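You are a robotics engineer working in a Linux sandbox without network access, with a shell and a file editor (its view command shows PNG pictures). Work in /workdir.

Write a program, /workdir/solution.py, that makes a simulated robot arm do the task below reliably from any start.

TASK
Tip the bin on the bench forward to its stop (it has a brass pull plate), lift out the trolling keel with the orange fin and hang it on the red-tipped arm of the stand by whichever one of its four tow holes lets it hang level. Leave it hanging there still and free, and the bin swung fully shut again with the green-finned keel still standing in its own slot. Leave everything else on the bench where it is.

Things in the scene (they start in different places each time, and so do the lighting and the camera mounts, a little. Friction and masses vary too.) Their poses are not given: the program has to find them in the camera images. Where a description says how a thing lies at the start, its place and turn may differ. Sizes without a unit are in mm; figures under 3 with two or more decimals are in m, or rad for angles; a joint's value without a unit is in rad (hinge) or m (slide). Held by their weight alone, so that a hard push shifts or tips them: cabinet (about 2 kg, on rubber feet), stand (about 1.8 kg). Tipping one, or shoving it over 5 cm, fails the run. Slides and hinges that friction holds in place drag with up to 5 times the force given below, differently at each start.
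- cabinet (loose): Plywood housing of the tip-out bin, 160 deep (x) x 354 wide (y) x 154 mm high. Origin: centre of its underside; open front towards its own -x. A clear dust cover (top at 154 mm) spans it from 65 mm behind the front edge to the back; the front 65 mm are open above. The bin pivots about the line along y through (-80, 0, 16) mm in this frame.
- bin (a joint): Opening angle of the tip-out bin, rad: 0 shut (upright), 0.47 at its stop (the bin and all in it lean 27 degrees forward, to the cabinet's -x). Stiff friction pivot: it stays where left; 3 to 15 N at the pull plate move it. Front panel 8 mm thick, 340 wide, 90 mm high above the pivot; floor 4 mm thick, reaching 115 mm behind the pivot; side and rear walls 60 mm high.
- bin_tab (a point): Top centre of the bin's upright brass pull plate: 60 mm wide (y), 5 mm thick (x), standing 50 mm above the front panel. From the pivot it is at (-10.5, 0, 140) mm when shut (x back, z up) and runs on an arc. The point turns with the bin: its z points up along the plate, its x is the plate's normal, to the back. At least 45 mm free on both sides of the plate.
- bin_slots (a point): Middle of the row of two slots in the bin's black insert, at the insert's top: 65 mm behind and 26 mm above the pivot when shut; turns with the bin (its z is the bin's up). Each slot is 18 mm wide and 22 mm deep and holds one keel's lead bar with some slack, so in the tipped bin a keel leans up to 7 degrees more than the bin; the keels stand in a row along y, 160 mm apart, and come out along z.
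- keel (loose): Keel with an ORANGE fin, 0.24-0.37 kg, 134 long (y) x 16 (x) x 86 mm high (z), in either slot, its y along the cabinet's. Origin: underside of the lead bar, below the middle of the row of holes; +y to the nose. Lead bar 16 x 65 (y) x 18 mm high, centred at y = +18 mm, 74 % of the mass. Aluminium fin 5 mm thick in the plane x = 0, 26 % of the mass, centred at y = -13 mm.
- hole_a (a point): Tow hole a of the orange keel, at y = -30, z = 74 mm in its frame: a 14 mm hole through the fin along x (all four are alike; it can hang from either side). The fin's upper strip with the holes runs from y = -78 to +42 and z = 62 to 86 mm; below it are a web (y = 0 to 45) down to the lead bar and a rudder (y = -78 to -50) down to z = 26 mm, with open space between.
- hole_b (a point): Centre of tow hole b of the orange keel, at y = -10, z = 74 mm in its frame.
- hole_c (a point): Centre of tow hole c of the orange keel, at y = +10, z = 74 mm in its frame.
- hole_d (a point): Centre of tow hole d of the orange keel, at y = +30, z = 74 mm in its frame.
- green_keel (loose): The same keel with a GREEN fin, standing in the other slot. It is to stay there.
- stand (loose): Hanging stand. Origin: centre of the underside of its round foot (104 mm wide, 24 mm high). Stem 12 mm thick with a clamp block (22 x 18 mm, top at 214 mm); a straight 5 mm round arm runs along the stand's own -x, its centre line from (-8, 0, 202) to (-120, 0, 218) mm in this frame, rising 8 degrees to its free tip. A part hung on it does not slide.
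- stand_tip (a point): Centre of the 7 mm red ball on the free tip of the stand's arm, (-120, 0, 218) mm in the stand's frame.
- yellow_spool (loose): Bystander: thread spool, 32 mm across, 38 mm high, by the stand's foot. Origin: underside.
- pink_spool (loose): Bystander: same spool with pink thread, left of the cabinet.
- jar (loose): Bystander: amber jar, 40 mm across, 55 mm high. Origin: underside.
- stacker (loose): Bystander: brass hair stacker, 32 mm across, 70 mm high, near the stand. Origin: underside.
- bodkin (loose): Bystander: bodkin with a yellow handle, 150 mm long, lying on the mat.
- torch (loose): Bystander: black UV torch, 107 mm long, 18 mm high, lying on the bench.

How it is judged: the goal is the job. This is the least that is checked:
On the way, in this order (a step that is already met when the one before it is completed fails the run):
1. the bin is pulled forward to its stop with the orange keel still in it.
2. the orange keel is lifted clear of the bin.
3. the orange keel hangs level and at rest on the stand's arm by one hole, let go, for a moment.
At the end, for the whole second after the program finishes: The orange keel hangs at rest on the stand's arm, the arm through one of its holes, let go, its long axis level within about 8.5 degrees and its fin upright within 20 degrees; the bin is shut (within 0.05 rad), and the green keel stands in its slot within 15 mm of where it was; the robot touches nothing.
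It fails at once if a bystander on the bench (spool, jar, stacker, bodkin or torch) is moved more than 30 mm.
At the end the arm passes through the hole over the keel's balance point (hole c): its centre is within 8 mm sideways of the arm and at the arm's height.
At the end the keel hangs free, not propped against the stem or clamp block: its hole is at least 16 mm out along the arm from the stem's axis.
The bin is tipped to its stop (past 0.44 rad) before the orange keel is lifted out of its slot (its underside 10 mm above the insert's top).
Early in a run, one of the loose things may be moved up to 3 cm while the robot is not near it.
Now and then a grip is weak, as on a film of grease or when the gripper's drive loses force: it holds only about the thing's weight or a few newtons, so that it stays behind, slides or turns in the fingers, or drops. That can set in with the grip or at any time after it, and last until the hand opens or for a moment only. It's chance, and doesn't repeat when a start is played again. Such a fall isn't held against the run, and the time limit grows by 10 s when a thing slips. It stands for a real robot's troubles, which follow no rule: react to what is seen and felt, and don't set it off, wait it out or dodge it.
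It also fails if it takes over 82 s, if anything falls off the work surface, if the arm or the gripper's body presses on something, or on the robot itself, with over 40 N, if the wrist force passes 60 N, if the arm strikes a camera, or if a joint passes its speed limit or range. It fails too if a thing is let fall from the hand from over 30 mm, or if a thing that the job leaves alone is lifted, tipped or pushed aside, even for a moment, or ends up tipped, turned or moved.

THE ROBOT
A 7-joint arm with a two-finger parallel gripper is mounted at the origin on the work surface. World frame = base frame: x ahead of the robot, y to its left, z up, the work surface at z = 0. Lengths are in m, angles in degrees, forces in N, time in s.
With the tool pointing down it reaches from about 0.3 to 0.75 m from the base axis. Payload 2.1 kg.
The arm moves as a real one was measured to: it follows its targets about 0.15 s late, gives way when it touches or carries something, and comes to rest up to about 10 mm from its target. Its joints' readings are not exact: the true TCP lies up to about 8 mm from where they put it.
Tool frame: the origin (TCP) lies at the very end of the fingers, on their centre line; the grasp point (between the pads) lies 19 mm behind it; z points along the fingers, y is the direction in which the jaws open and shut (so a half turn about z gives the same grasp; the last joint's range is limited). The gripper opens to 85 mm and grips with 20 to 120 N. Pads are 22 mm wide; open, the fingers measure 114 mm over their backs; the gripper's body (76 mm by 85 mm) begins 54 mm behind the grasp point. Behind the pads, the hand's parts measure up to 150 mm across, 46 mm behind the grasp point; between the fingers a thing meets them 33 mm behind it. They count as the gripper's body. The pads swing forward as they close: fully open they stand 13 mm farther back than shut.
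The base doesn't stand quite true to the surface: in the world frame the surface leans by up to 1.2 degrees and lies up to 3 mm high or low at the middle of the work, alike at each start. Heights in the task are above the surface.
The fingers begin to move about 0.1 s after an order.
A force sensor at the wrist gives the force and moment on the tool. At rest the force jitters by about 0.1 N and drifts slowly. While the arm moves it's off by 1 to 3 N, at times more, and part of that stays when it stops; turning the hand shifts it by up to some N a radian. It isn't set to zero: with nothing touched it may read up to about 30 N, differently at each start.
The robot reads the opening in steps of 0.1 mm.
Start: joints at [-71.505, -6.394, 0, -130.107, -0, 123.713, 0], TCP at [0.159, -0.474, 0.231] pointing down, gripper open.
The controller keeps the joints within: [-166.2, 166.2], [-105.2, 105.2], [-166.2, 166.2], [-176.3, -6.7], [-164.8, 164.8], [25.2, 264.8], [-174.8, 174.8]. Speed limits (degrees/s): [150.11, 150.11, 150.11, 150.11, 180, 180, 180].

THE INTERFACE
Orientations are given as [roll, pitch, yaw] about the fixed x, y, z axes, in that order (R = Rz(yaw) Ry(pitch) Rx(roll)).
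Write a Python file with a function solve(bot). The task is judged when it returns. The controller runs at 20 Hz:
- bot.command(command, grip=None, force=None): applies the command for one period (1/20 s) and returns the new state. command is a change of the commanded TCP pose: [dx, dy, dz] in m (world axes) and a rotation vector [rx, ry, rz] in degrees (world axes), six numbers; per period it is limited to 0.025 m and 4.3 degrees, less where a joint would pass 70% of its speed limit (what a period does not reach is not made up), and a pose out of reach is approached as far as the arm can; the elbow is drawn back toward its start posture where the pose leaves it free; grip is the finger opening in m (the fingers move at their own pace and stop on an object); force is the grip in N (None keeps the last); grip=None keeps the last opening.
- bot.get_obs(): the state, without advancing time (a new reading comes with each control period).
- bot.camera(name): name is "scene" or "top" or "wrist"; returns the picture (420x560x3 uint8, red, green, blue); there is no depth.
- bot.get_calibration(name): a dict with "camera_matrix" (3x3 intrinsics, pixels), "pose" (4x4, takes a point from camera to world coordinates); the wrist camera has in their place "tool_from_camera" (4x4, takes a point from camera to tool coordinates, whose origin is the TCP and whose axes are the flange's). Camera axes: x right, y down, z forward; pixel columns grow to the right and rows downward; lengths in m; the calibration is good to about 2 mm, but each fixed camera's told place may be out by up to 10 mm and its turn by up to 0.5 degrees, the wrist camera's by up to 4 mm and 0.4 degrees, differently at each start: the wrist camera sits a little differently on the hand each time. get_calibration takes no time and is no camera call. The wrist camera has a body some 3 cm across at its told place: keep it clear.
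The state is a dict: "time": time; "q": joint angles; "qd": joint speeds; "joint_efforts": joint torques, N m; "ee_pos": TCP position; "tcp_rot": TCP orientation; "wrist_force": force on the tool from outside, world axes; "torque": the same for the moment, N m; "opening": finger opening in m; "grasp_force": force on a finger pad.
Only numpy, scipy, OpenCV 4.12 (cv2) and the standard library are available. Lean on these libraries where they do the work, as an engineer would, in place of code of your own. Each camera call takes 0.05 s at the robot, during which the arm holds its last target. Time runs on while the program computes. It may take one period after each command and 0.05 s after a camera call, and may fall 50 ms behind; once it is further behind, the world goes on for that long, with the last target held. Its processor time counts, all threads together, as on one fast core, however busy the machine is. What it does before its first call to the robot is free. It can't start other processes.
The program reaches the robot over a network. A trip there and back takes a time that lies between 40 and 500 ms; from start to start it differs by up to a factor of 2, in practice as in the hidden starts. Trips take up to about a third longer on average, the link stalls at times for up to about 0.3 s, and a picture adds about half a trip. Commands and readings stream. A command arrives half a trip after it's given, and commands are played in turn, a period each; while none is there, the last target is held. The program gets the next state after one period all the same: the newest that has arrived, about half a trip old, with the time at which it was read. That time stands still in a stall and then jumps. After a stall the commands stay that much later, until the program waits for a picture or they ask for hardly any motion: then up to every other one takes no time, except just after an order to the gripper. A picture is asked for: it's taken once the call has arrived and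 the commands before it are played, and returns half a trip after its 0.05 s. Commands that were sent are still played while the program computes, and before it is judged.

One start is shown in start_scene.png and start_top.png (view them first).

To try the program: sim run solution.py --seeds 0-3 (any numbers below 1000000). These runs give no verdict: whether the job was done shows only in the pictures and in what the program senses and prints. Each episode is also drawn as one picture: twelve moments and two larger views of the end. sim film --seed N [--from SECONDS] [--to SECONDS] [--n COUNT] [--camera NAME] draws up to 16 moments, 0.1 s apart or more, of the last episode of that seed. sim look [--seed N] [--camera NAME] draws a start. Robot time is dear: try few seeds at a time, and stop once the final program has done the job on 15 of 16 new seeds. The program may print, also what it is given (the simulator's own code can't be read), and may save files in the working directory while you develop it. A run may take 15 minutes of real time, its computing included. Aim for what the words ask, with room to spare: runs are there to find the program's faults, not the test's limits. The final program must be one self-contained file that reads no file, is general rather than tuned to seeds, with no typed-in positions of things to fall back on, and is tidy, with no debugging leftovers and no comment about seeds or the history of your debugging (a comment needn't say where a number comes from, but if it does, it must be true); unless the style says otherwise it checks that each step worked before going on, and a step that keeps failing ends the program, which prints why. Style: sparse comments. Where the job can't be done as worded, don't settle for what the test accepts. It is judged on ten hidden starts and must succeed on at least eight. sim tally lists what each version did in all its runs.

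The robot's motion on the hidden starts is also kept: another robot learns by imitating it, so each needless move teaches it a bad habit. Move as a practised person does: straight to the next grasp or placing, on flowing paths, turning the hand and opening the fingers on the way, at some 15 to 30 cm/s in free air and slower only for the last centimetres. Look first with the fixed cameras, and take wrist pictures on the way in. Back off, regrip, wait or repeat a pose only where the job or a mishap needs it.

View /workdir/start_scene.png

View /workdir/start_top.png

```bash
cd /workdir; ls -la; sim --help; sim run --help; sim look --help; sim film --help; nproc; python3 -c "import matplotlib"
```

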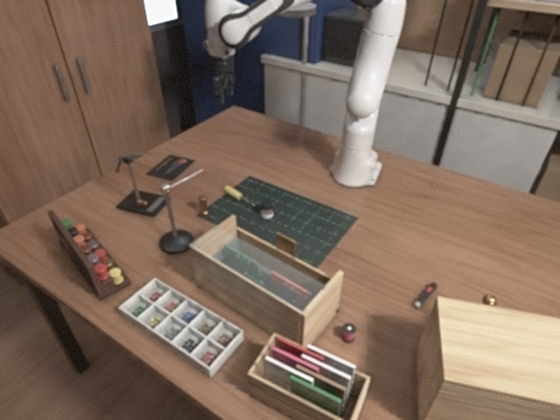

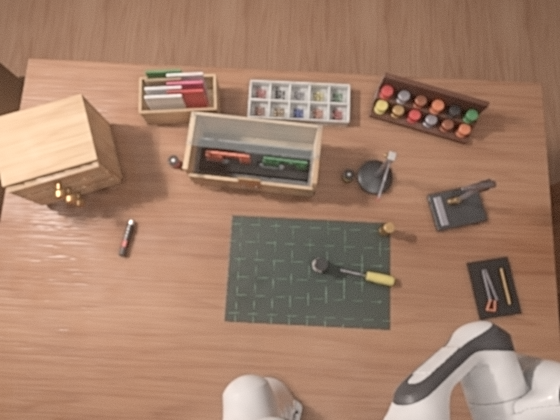

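```text
total 640
drwxr-xr-x  3 agent agent   4096 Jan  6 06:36 .
drwxr-xr-x 23 root  root    4096 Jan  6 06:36 ..
drwxr-xr-x  2 agent agent   4096 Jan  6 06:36 pics
-rw-r--r--  1 agent agent 327235 Jan  1  1970 start_scene.png
-rw-r--r--  1 agent agent 312566 Jan  1  1970 start_top.png
usage: sim [-h] {run,look,film,tally} ...

positional arguments:
  {run,look,film,tally}

options:
  -h, --help            show this help message and exit
usage: sim run [-h] [--seeds SEEDS] [--film] program

positional arguments:
  program

options:
  -h, --help     show this help message and exit
  --seeds SEEDS
  --film
usage: sim look [-h] [--seed SEED] [--camera CAMERA]

options:
  -h, --help       show this help message and exit
  --seed SEED
  --camera CAMERA
usage: sim film [-h] [--seed SEED] [--from START] [--to STOP] [--n N]
                [--camera CAMERA]

options:
  -h, --help       show this help message and exit
  --seed SEED
  --from START
  --to STOP
  --n N
  --camera CAMERA
4
Traceback (most recent call last):
  File "<string>", line 1, in <module>
    import matplotlib
ModuleNotFoundError: No module named 'matplotlib'
```

```bash
cd /workdir; for s in 0 1 2 3 4 5; do for c in top scene; do sim look --seed $s --camera $c; done; done; sim look --seed 0 --camera wrist; ls pics; sim tally; python3 -c "import cv2,scipy,numpy;print(cv2.__version__,scipy.__version__,numpy.__version__)"
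```

```text
picture: /workdir/pics/look_1.png
picture: /workdir/pics/look_2.png
picture: /workdir/pics/look_3.png
picture: /workdir/pics/look_4.png
picture: /workdir/pics/look_5.png
picture: /workdir/pics/look_6.png
picture: /workdir/pics/look_7.png
picture: /workdir/pics/look_8.png
picture: /workdir/pics/look_9.png
picture: /workdir/pics/look_10.png
picture: /workdir/pics/look_11.png
picture: /workdir/pics/look_12.png
picture: /workdir/pics/look_13.png
look_1.png
look_10.png
look_11.png
look_12.png
look_13.png
look_2.png
look_3.png
look_4.png
look_5.png
look_6.png
look_7.png
look_8.png
look_9.png
no runs yet
4.12.0 1.16.1 2.3.5
```

```bash
cd /workdir; python3 -c "
import cv2,numpy as np
im=[cv2.imread(f'pics/look_{i}.png') for i in range(1,14)]
print([i.shape for i in im])
t=im[0:12:2];s=im[1:12:2]
cv2.imwrite('t.png',np.vstack([np.hstack(t[:3]),np.hstack(t[3:])]))
cv2.imwrite('s.png',np.vstack([np.hstack(s[:3]),np.hstack(s[3:])]))
"
```

View /workdir/t.png

View /workdir/s.png

View /workdir/pics/look_13.png

```text
[(420, 560, 3), (420, 560, 3), (420, 560, 3), (420, 560, 3), (420, 560, 3), (420, 560, 3), (420, 560, 3), (420, 560, 3), (420, 560, 3), (420, 560, 3), (420, 560, 3), (420, 560, 3), (420, 560, 3)]
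```

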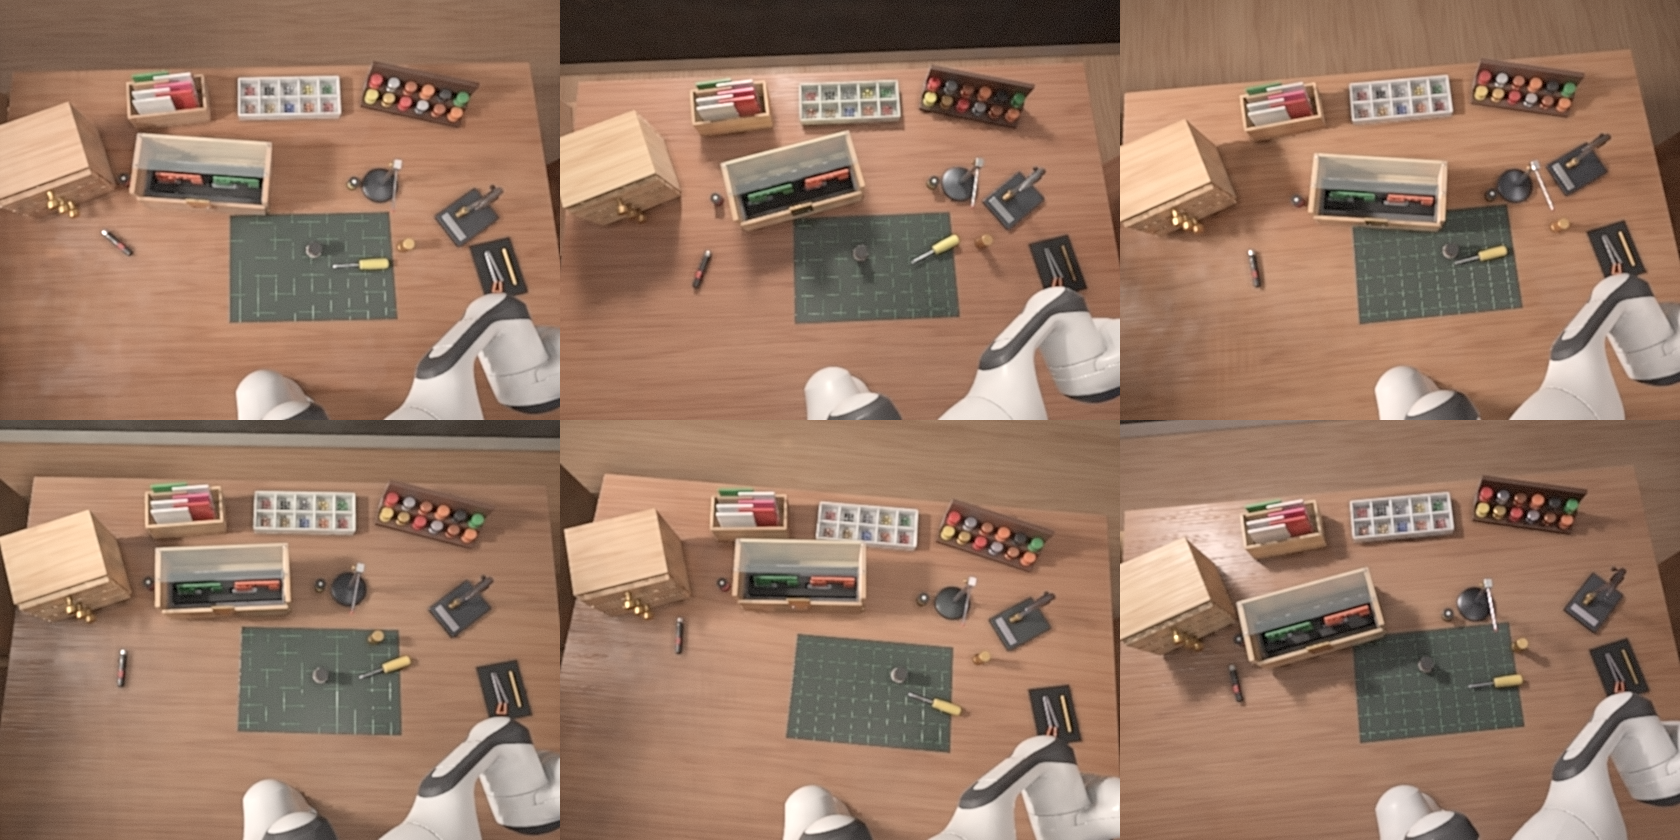

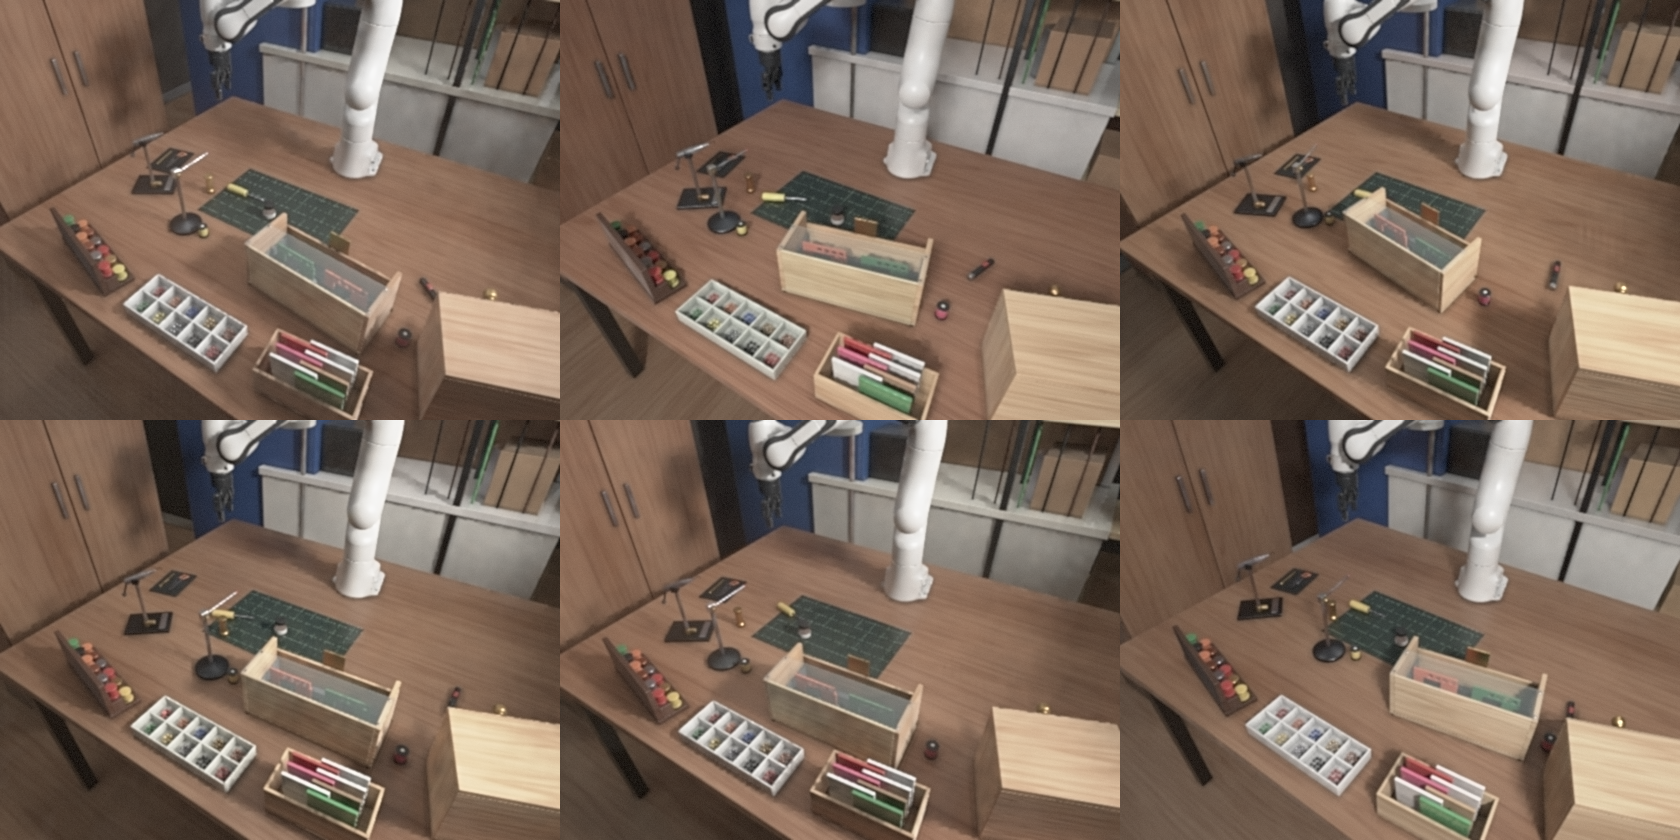

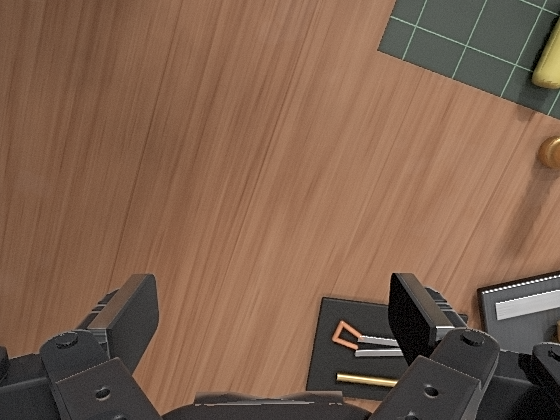

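```bash
cd /workdir; mkdir -p data; cat > probe0.py <<'E'
import pickle, glob, numpy as np
def solve(bot):
    d={}
    for n in ('top','scene','wrist'):
        t=bot.get_obs()['time']
        d[n]=(bot.camera(n),bot.get_calibration(n))
        print(n,t,bot.get_obs()['time'])
    d['obs']=bot.get_obs()
    k=len(glob.glob('/workdir/data/s*.pkl'))
    import os,time
    pickle.dump(d,open(f'/workdir/data/s{time.time_ns()}.pkl','wb'))
    np.set_printoptions(precision=4,suppress=True)
    if k==0:
        print(d['obs']); print([d[n][1] for n in ('top','scene')])
    print(d['wrist'][1])
E
time sim run probe0.py --seeds 0-2; ls data
```

```text
seed 0: ran (1.64 s)
  peaks (forces smoothed over 0.04 s; joint_speed as a share of its limit): {'wrist_N': 0.06, 'joint_speed': 0.0}
  printed:
    top 0.0 0.1
    scene 0.1 0.2083
    wrist 0.2083 0.325
    {'camera_matrix': array([[385.4827,   0.    , 281.5968],
           [  0.    , 385.4827, 205.4195],
           [  0.    ,   0.    ,   1.    ]]), 'tool_from_camera': array([[-0.0005,  0.9632,  0.2689, -0.0685],
           [-1.    , -0.0005, -0.0002, -0.0051],
           [-0.0001, -0.2689,  0.9632, -0.1435],
           [ 0.    ,  0.    ,  0.    ,  1.    ]])}
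seed 1: ran (1.69 s)
  peaks (forces smoothed over 0.04 s; joint_speed as a share of its limit): {'wrist_N': 0.06, 'joint_speed': 0.0}
  printed:
    top 0.0 0.1083
    scene 0.1083 0.2333
    wrist 0.2333 0.3667
    {'camera_matrix': array([[385.4827,   0.    , 281.5968],
           [  0.    , 385.4827, 205.4195],
           [  0.    ,   0.    ,   1.    ]]), 'tool_from_camera': array([[-0.0005,  0.9632,  0.2689, -0.0685],
           [-1.    , -0.0005, -0.0002, -0.0051],
           [-0.0001, -0.2689,  0.9632, -0.1435],
           [ 0.    ,  0.    ,  0.    ,  1.    ]])}
seed 2: ran (1.63 s)
  peaks (forces smoothed over 0.04 s; joint_speed as a share of its limit): {'wrist_N': 0.06, 'joint_speed': 0.0}
  printed:
    top 0.0 0.0917
    scene 0.0917 0.2083
    wrist 0.2083 0.3167
    {'time': 0.3167, 'q': array([ -71.5047,   -6.4377,    0.0034, -130.1606,   -0.0014,  123.7061,
              0.0017]), 'qd': array([-0.016 , -0.0266,  0.0377,  0.0032, -0.0129,  0.0689, -0.0009]), 'joint_efforts': array([ -0.497 , -26.8419,  -0.6437,  22.856 ,   0.6576,   2.4452,
             0.0031]), 'ee_pos': array([ 0.1585, -0.4738,  0.2313]), 'tcp_rot': array([179.9985,   0.0168, -71.5022]), 'wrist_force': array([ -0.242 ,  -2.708 , -10.5382]), 'torque': array([ 0.0712, -0.1607,  0.0357]), 'grasp_force': 0.0, 'opening': 0.085386}
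    [{'camera_matrix': array([[456.3219,   0.    , 278.088 ],
           [  0.    , 456.3219, 201.9056],
           [  0.    ,   0.    ,   1.    ]]), 'pose': array([[-0.1003, -0.966 ,  0.2383,  0.2331],
           [-0.995 ,  0.0979, -0.0221,  0.0171],
           [-0.002 , -0.2393, -0.9709,  1.3135],
           [ 0.    ,  0.    ,  0.    ,  1.    ]])}, {'camera_matrix': array([[398.6882,   0.    , 280.3215],
           [  0.    , 398.6882, 214.4327],
           [  0.    ,   0.    ,   1.    ]]), 'pose': array([[-0.5405,  0.5562, -0.6312,  1.2243],
           [ 0.841 ,  0.3351, -0.4248,  0.4736],
           [-0.0248, -0.7605, -0.6489,  0.8587],
           [ 0.    ,  0.    ,  0.    ,  1.    ]])}]
    {'camera_matrix': array([[385.4827,   0.    , 281.5968],
           [  0.    , 385.4827, 205.4195],
           [  0.    ,   0.    ,   1.    ]]), 'tool_from_camera': array([[-0.0005,  0.9632,  0.2689, -0.0686],
           [-1.    , -0.0005, -0.0002, -0.0051],
           [-0.0001, -0.2689,  0.9632, -0.1435],
           [ 0.    ,  0.    ,  0.    ,  1.    ]])}
3 run
s1799217460994497348.pkl
s1799217461007052897.pkl
s1799217461026080160.pkl

real	0m2.291s
user	0m0.012s
sys	0m0.012s
```

```bash
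cd /workdir; rm data/*; sed -i '/print/d;/if k==0/d' probe0.py; for s in $(seq 0 11); do sim run probe0.py --seeds $s >/dev/null; mv data/s1*.pkl data/f$s.pkl; done; ls data; python3 -c "
import pickle,cv2,numpy as np
def ortho(d,n,z,x0=.35,x1=.8,y0=-.45,y1=.4,r=.001):
    im,c=d[n];K=c['camera_matrix'];T=np.linalg.inv(c['pose'])
    X,Y=np.meshgrid(np.arange(x1,x0,-r),np.arange(y1,y0,-r),indexing='ij')
    P=np.stack([X,Y,X*0+z],-1)@T[:3,:3].T+T[:3,3];p=P@K.T
    return cv2.remap(im,(p[...,0]/p[...,2]).astype('f4'),(p[...,1]/p[...,2]).astype('f4'),cv2.INTER_CUBIC)[...,::-1]
D=[pickle.load(open(f'data/f{i}.pkl','rb')) for i in range(12)]
o=[ortho(d,'top',.12) for d in D[:6]]
cv2.imwrite('t.png',np.vstack([np.hstack(o[i:i+2]) for i in (0,2,4)]))
a=[cv2.resize(D[i]['scene'][0][130:360,130:420,::-1],None,fx=3,fy=3,interpolation=cv2.INTER_CUBIC) for i in (0,1,2,5)]
cv2.imwrite('s.png',np.vstack([np.hstack(a[:2]),np.hstack(a[2:])]))
"
```

View /workdir/t.png

View /workdir/s.png

```text
f0.pkl
f1.pkl
f10.pkl
f11.pkl
f2.pkl
f3.pkl
f4.pkl
f5.pkl
f6.pkl
f7.pkl
f8.pkl
f9.pkl
```

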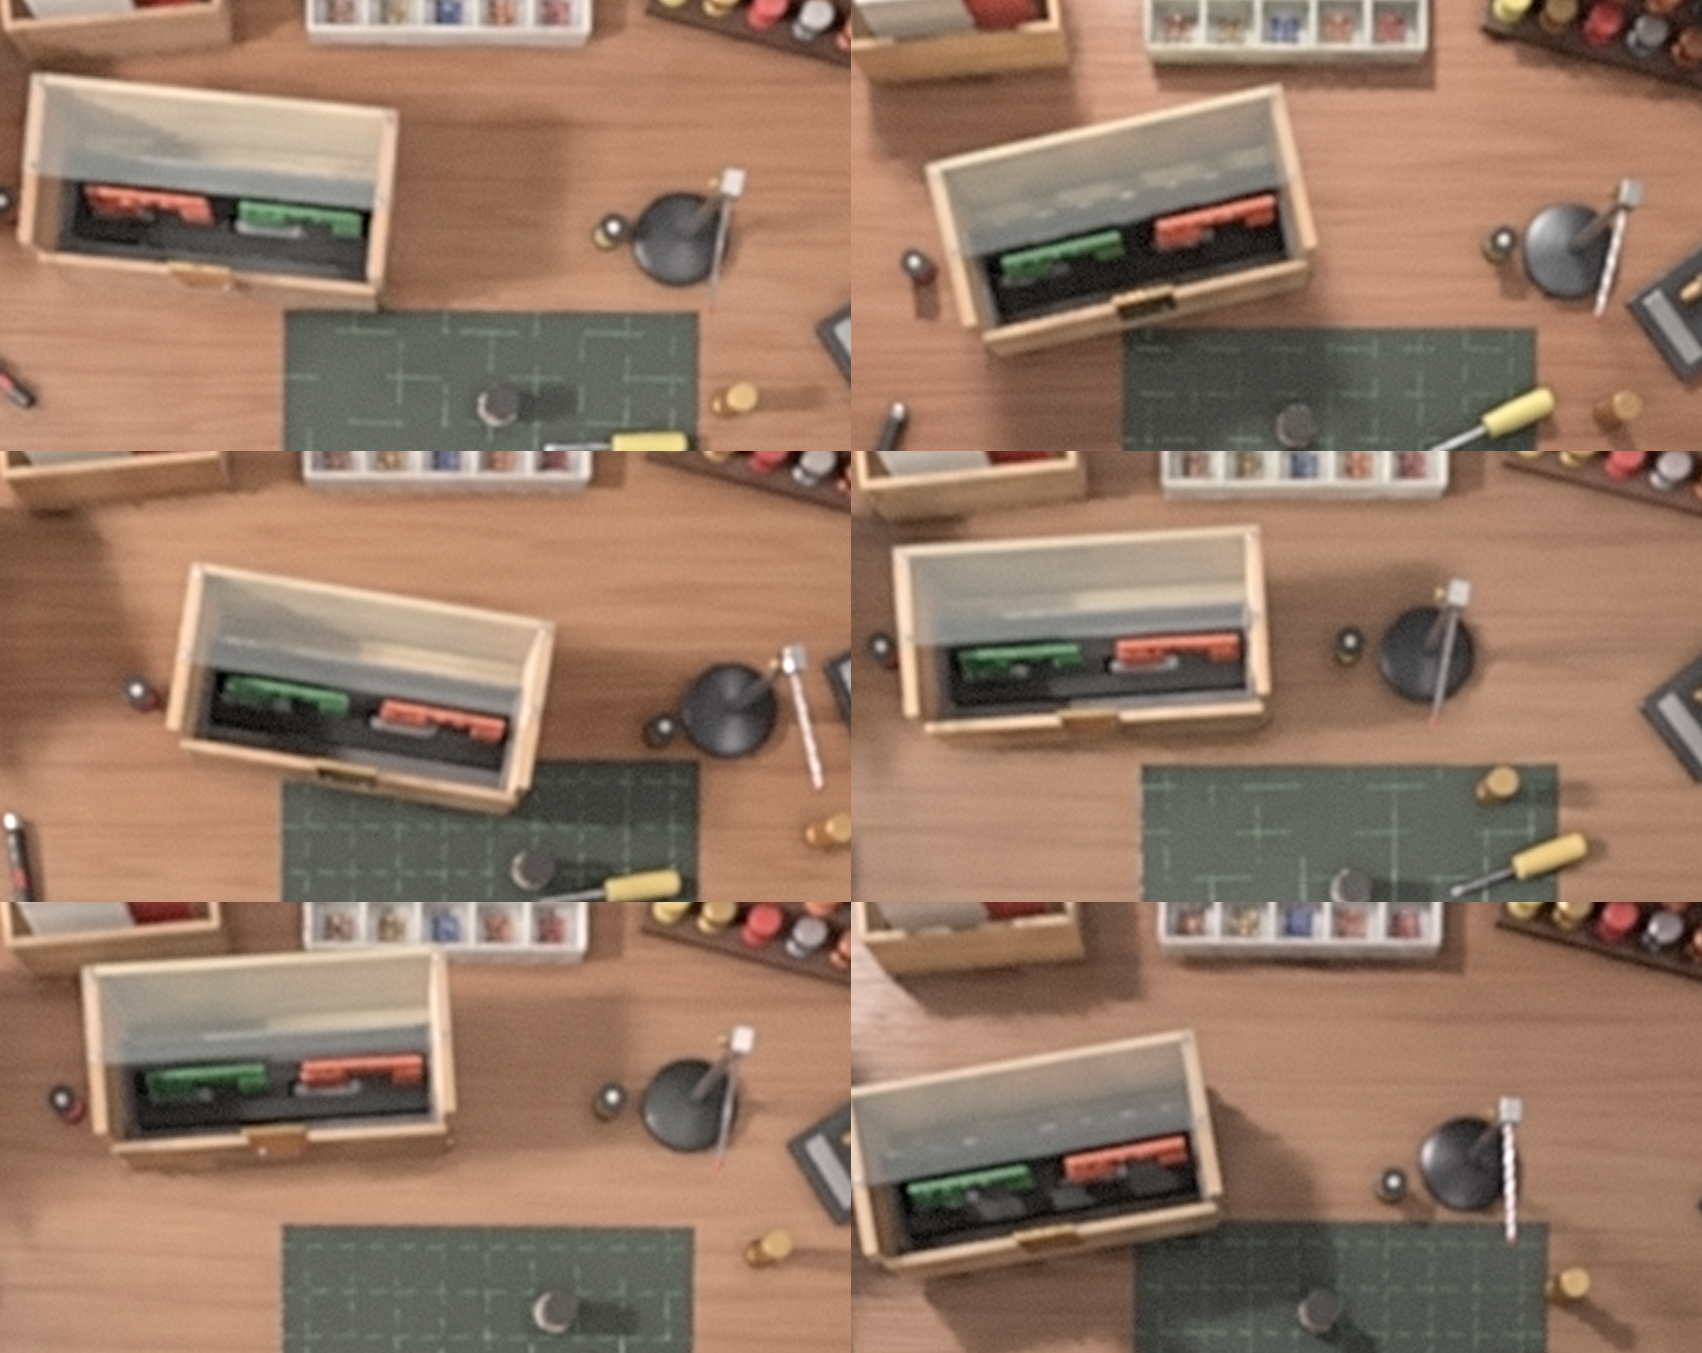

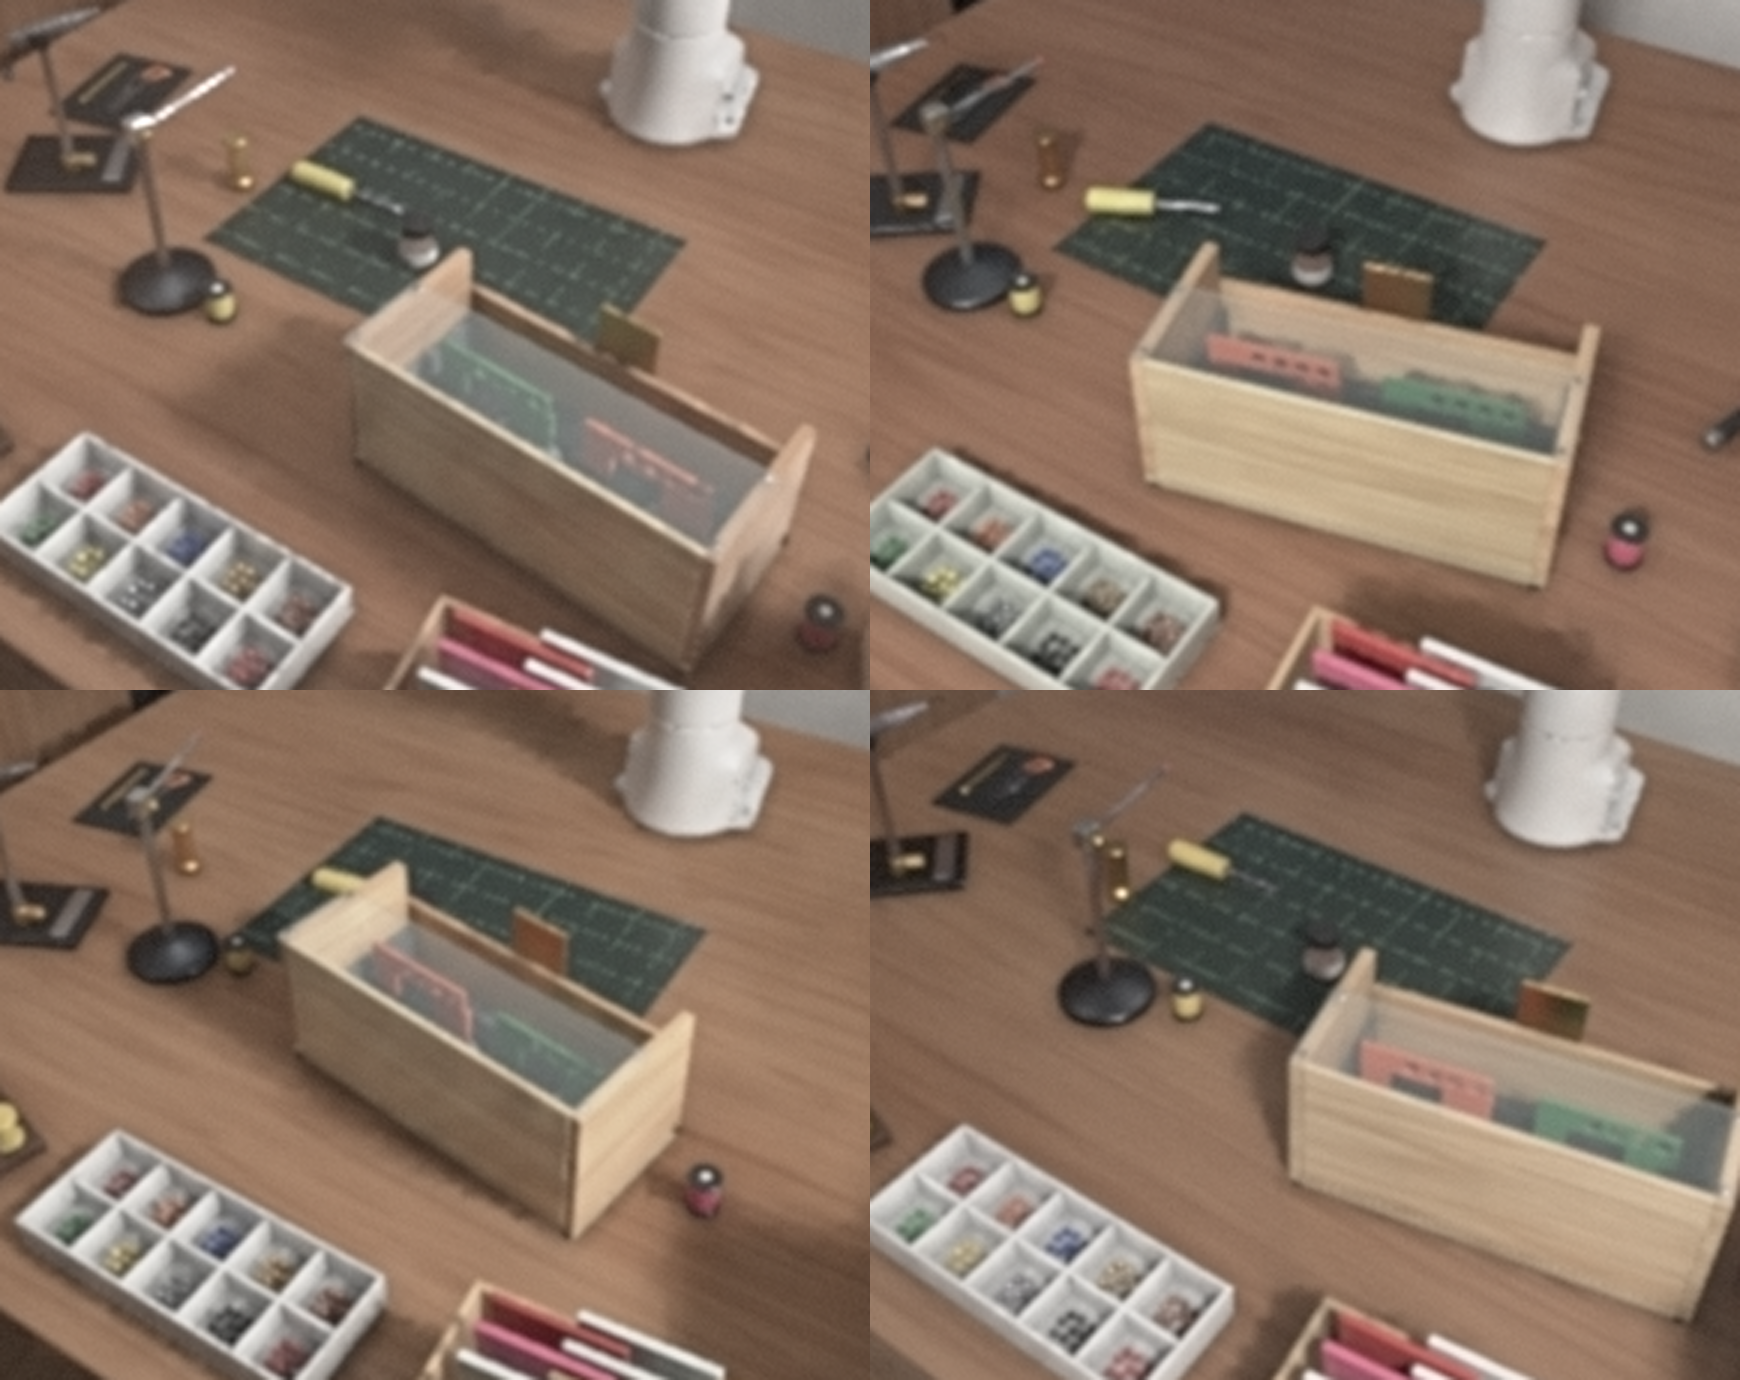

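```bash
cd /workdir; cat > base.py <<'E'
import cv2
import numpy as np
from scipy.ndimage import map_coordinates
from scipy.optimize import least_squares
from scipy.spatial.transform import Rotation as Rot

cv2.setNumThreads(1)
MM = 1e-3

PIVOT = np.array([-80, 0, 16]) * MM
STOP = 0.47
TAB = np.array([-10.5, 0, 140]) * MM
ARM_ROOT = np.array([-8, 0, 202]) * MM
ARM_TIP = np.array([-120, 0, 218]) * MM


class Failure(Exception):
    pass


def pose(p=(0, 0, 0), rotvec=(0, 0, 0)):
    T = np.eye(4)
    T[:3, :3] = Rot.from_rotvec(rotvec).as_matrix()
    T[:3, 3] = p
    return T


def apply(T, pts):
    return np.asarray(pts) @ T[:3, :3].T + T[:3, 3]


inv = np.linalg.inv


class View:
    """A picture with its camera's pose in the world."""

    def __init__(self, image, K, T):
        self.image, self.K, self.T = image, np.asarray(K), np.asarray(T)
        self.rgb = image.astype(np.float32)
        self.from_world = inv(self.T)

    def project(self, pts):
        p = apply(self.from_world, pts) @ self.K.T
        return p[..., :2] / np.maximum(p[..., 2:], 1e-4)

    def ray(self, uv):
        d = self.T[:3, :3] @ np.linalg.solve(self.K, [uv[0], uv[1], 1.0])
        return d / np.linalg.norm(d)

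    def at_height(self, uv, z):
        d = self.ray(uv)
        return self.T[:3, 3] + d * (z - self.T[2, 3]) / d[2]

    def sample(self, uv):
        flat = uv.reshape(-1, uv.shape[-2], 2).astype(np.float32)
        out = cv2.remap(self.rgb, flat, None, cv2.INTER_LINEAR, borderMode=cv2.BORDER_REPLICATE)
        return out.reshape(uv.shape[:-1] + (3,))

    def plan(self, z, step):
        """The work area at height z seen from straight above, and each cell's place."""
        x, y = np.meshgrid(np.arange(0.28, 0.82, step), np.arange(-0.56, 0.50, step), indexing="ij")
        grid = np.stack([x, y, np.full_like(x, z)], -1)
        return self.sample(self.project(grid)), grid


def orangeness(rgb):
    r, g, b = np.moveaxis(rgb, -1, 0)
    return (r - g) / (r + 25)


def greenness(rgb):
    r, g, b = np.moveaxis(rgb, -1, 0)
    return (g - np.maximum(r, b)) / (g + 25)


def find_cabinet(top):
    """Rough cabinet pose and the orange keel's side, from the two fins on the black insert."""
    step = 3 * MM
    rgb, grid = top.plan(0.098, step)
    fins = [np.clip(orangeness(rgb) - 0.15, 0, 0.25), np.clip(greenness(rgb) - 0.05, 0, 0.25)]
    dark = np.clip(1 - rgb.max(-1) / 110, 0, 1)
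    h, w = dark.shape
    best = (0, None, 0)
    for yaw in np.radians(np.arange(-36, 37, 3)):
        M = cv2.getRotationMatrix2D((w / 2, h / 2), np.degrees(yaw), 1)
        orange, green, black = (cv2.blur(cv2.warpAffine(m, M, (w, h), flags=cv2.INTER_LINEAR | cv2.WARP_INVERSE_MAP), (39, 5))
                                for m in (*fins, dark))
        ridge = [np.maximum(m - np.maximum(np.roll(m, 7, 0), np.roll(m, -7, 0)), 0) * np.roll(black, 8, 0)
                 for m in (orange, green)]
        for side in (1, -1):
            score = np.roll(ridge[0], -27 * side, 1) * np.roll(ridge[1], 26 * side, 1)
            _, value, _, at = cv2.minMaxLoc(score)
            if value > best[0]:
                col, row = M @ [at[0] + side / 2, at[1], 1]
                best = (value, (grid[0, 0] + [row * step, col * step, 0], yaw), side)
    if best[0] < 2e-4:
        raise Failure("the two keels are not to be seen in the top picture")
    middle, yaw = best[1]
    T = pose((middle[0], middle[1], 0), (0, 0, yaw)) @ pose((0.015, 0, 0))
    return T, best[2], best[0]


def find_stand(top, scene):
    """Rough stand pose: the dark round foot, then the arm as a thin line in both pictures."""
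    step = 3 * MM
    rgb, grid = top.plan(0.010, step)
    r, g, b = np.moveaxis(rgb, -1, 0)
    black = np.clip(1 - np.abs(r - b) / (0.25 * r + 5), 0, 1) * np.clip((170 - g) / 60, 0, 1)
    rho = np.hypot(*np.mgrid[-24:25, -24:25]) * step
    disc, ring = (rho > 0.025) & (rho < 0.049), (rho > 0.056) & (rho < 0.066)
    score = cv2.filter2D(black, -1, (disc / disc.sum() - ring / ring.sum()).astype(np.float32))
    _, value, _, (col, row) = cv2.minMaxLoc(score)
    if value < 0.3:
        raise Failure("the stand's foot is not to be seen in the top picture")
    foot = grid[row, col] * [1, 1, 0]
    yaws = np.radians(np.arange(-60, 60.1, 1.5))
    line = ARM_ROOT + np.linspace(0.05, 1, 16)[:, None] * (ARM_TIP - ARM_ROOT)
    arms = np.stack([apply(pose(foot, (0, 0, a)), line) for a in yaws])
    total, shifts = 0, np.arange(-8, 8.1, 1)
    for view in (top, scene):
        uv = view.project(arms)
        along = uv[:, -1] - uv[:, 0]
        normal = along[:, ::-1] * [1, -1] / np.linalg.norm(along, axis=1, keepdims=True)
        pts = uv[:, None] + shifts[None, :, None, None] * normal[:, None, None]
        r, g, b = np.moveaxis(view.sample(pts), -1, 0)
        pale = b - 0.35 * r
        ridge = np.clip(np.minimum(pale[:, 3:-3] - pale[:, :-6], pale[:, 3:-3] - pale[:, 6:]), -3, 12).mean(-1)
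        total = total + ridge.max(1)
    return pose(foot, (0, 0, yaws[np.argmax(total)])), value, total.max()
E
cat > t1.py <<'E'
from base import *
import pickle,time
out=[]
for i in range(12):
    d=pickle.load(open(f'data/f{i}.pkl','rb'))
    V={n:View(d[n][0],d[n][1]['camera_matrix'],d[n][1]['pose']) for n in('top','scene')}
    t=time.time();C,side,s=find_cabinet(V['top']);t1=time.time();S,a,b=find_stand(V['top'],V['scene'])
    yaw=lambda T:round(np.degrees(np.arctan2(T[1,0],T[0,0])),1)
    print(i,C[:2,3].round(3),yaw(C),side,round(s,5),S[:2,3].round(3),yaw(S),round(a,2),round(b,1),round(t1-t,3),round(time.time()-t1,3))
    im=cv2.resize(V['top'].image[...,::-1],None,fx=2,fy=2)
    P=lambda T,p:(V['top'].project(apply(T,p))*2+.5).astype(np.int32)
    cv2.polylines(im,[P(C,np.array([[-80,-177,154],[80,-177,154],[80,177,154],[-80,177,154]])*MM)],True,(255,0,0))
    cv2.polylines(im,[P(S,[[0,0,0],ARM_ROOT,ARM_TIP])],False,(255,0,0))
    out.append(im[200:500,220:860])
cv2.imwrite('t.png',np.vstack([np.hstack(out[i:i+3]) for i in range(0,12,3)]))
E
python3 t1.py
```

View /workdir/t.png

```text
0 [0.611 0.177] -6.0 1 0.00246 [ 0.589 -0.308] -12.0 0.62 21.0 0.029 0.006
1 [0.584 0.115] 12.0 -1 0.00679 [ 0.58  -0.347] -13.5 0.56 20.9 0.027 0.006
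2 [0.566 0.034] -9.0 -1 0.00487 [ 0.568 -0.359] 7.5 0.67 21.3 0.027 0.005
3 [0.619 0.153] 3.0 -1 0.00341 [ 0.628 -0.191] -12.0 0.65 23.2 0.026 0.005
4 [0.651 0.116] 3.0 -1 0.00447 [ 0.631 -0.317] -13.5 0.58 21.8 0.026 0.005
5 [0.553 0.204] 9.0 -1 0.00515 [ 0.568 -0.239] -1.5 0.62 19.6 0.026 0.005
6 [0.583 0.083] 0.0 1 0.00234 [ 0.595 -0.266] -18.0 0.36 22.6 0.026 0.005
7 [0.673 0.195] -6.0 -1 0.00216 [ 0.643 -0.242] 9.0 0.71 21.4 0.027 0.005
8 [0.647 0.146] 9.0 1 0.00374 [ 0.61  -0.266] -13.5 0.61 23.5 0.027 0.005
9 [0.703 0.139] 9.0 1 0.00254 [ 0.679 -0.179] -10.5 0.55 22.0 0.027 0.005
10 [0.541 0.061] -6.0 1 0.00188 [ 0.502 -0.296] 6.0 0.47 21.2 0.027 0.005
11 [0.589 0.064] -9.0 1 0.00473 [ 0.577 -0.38 ] 1.5 0.59 22.6 0.026 0.005
```

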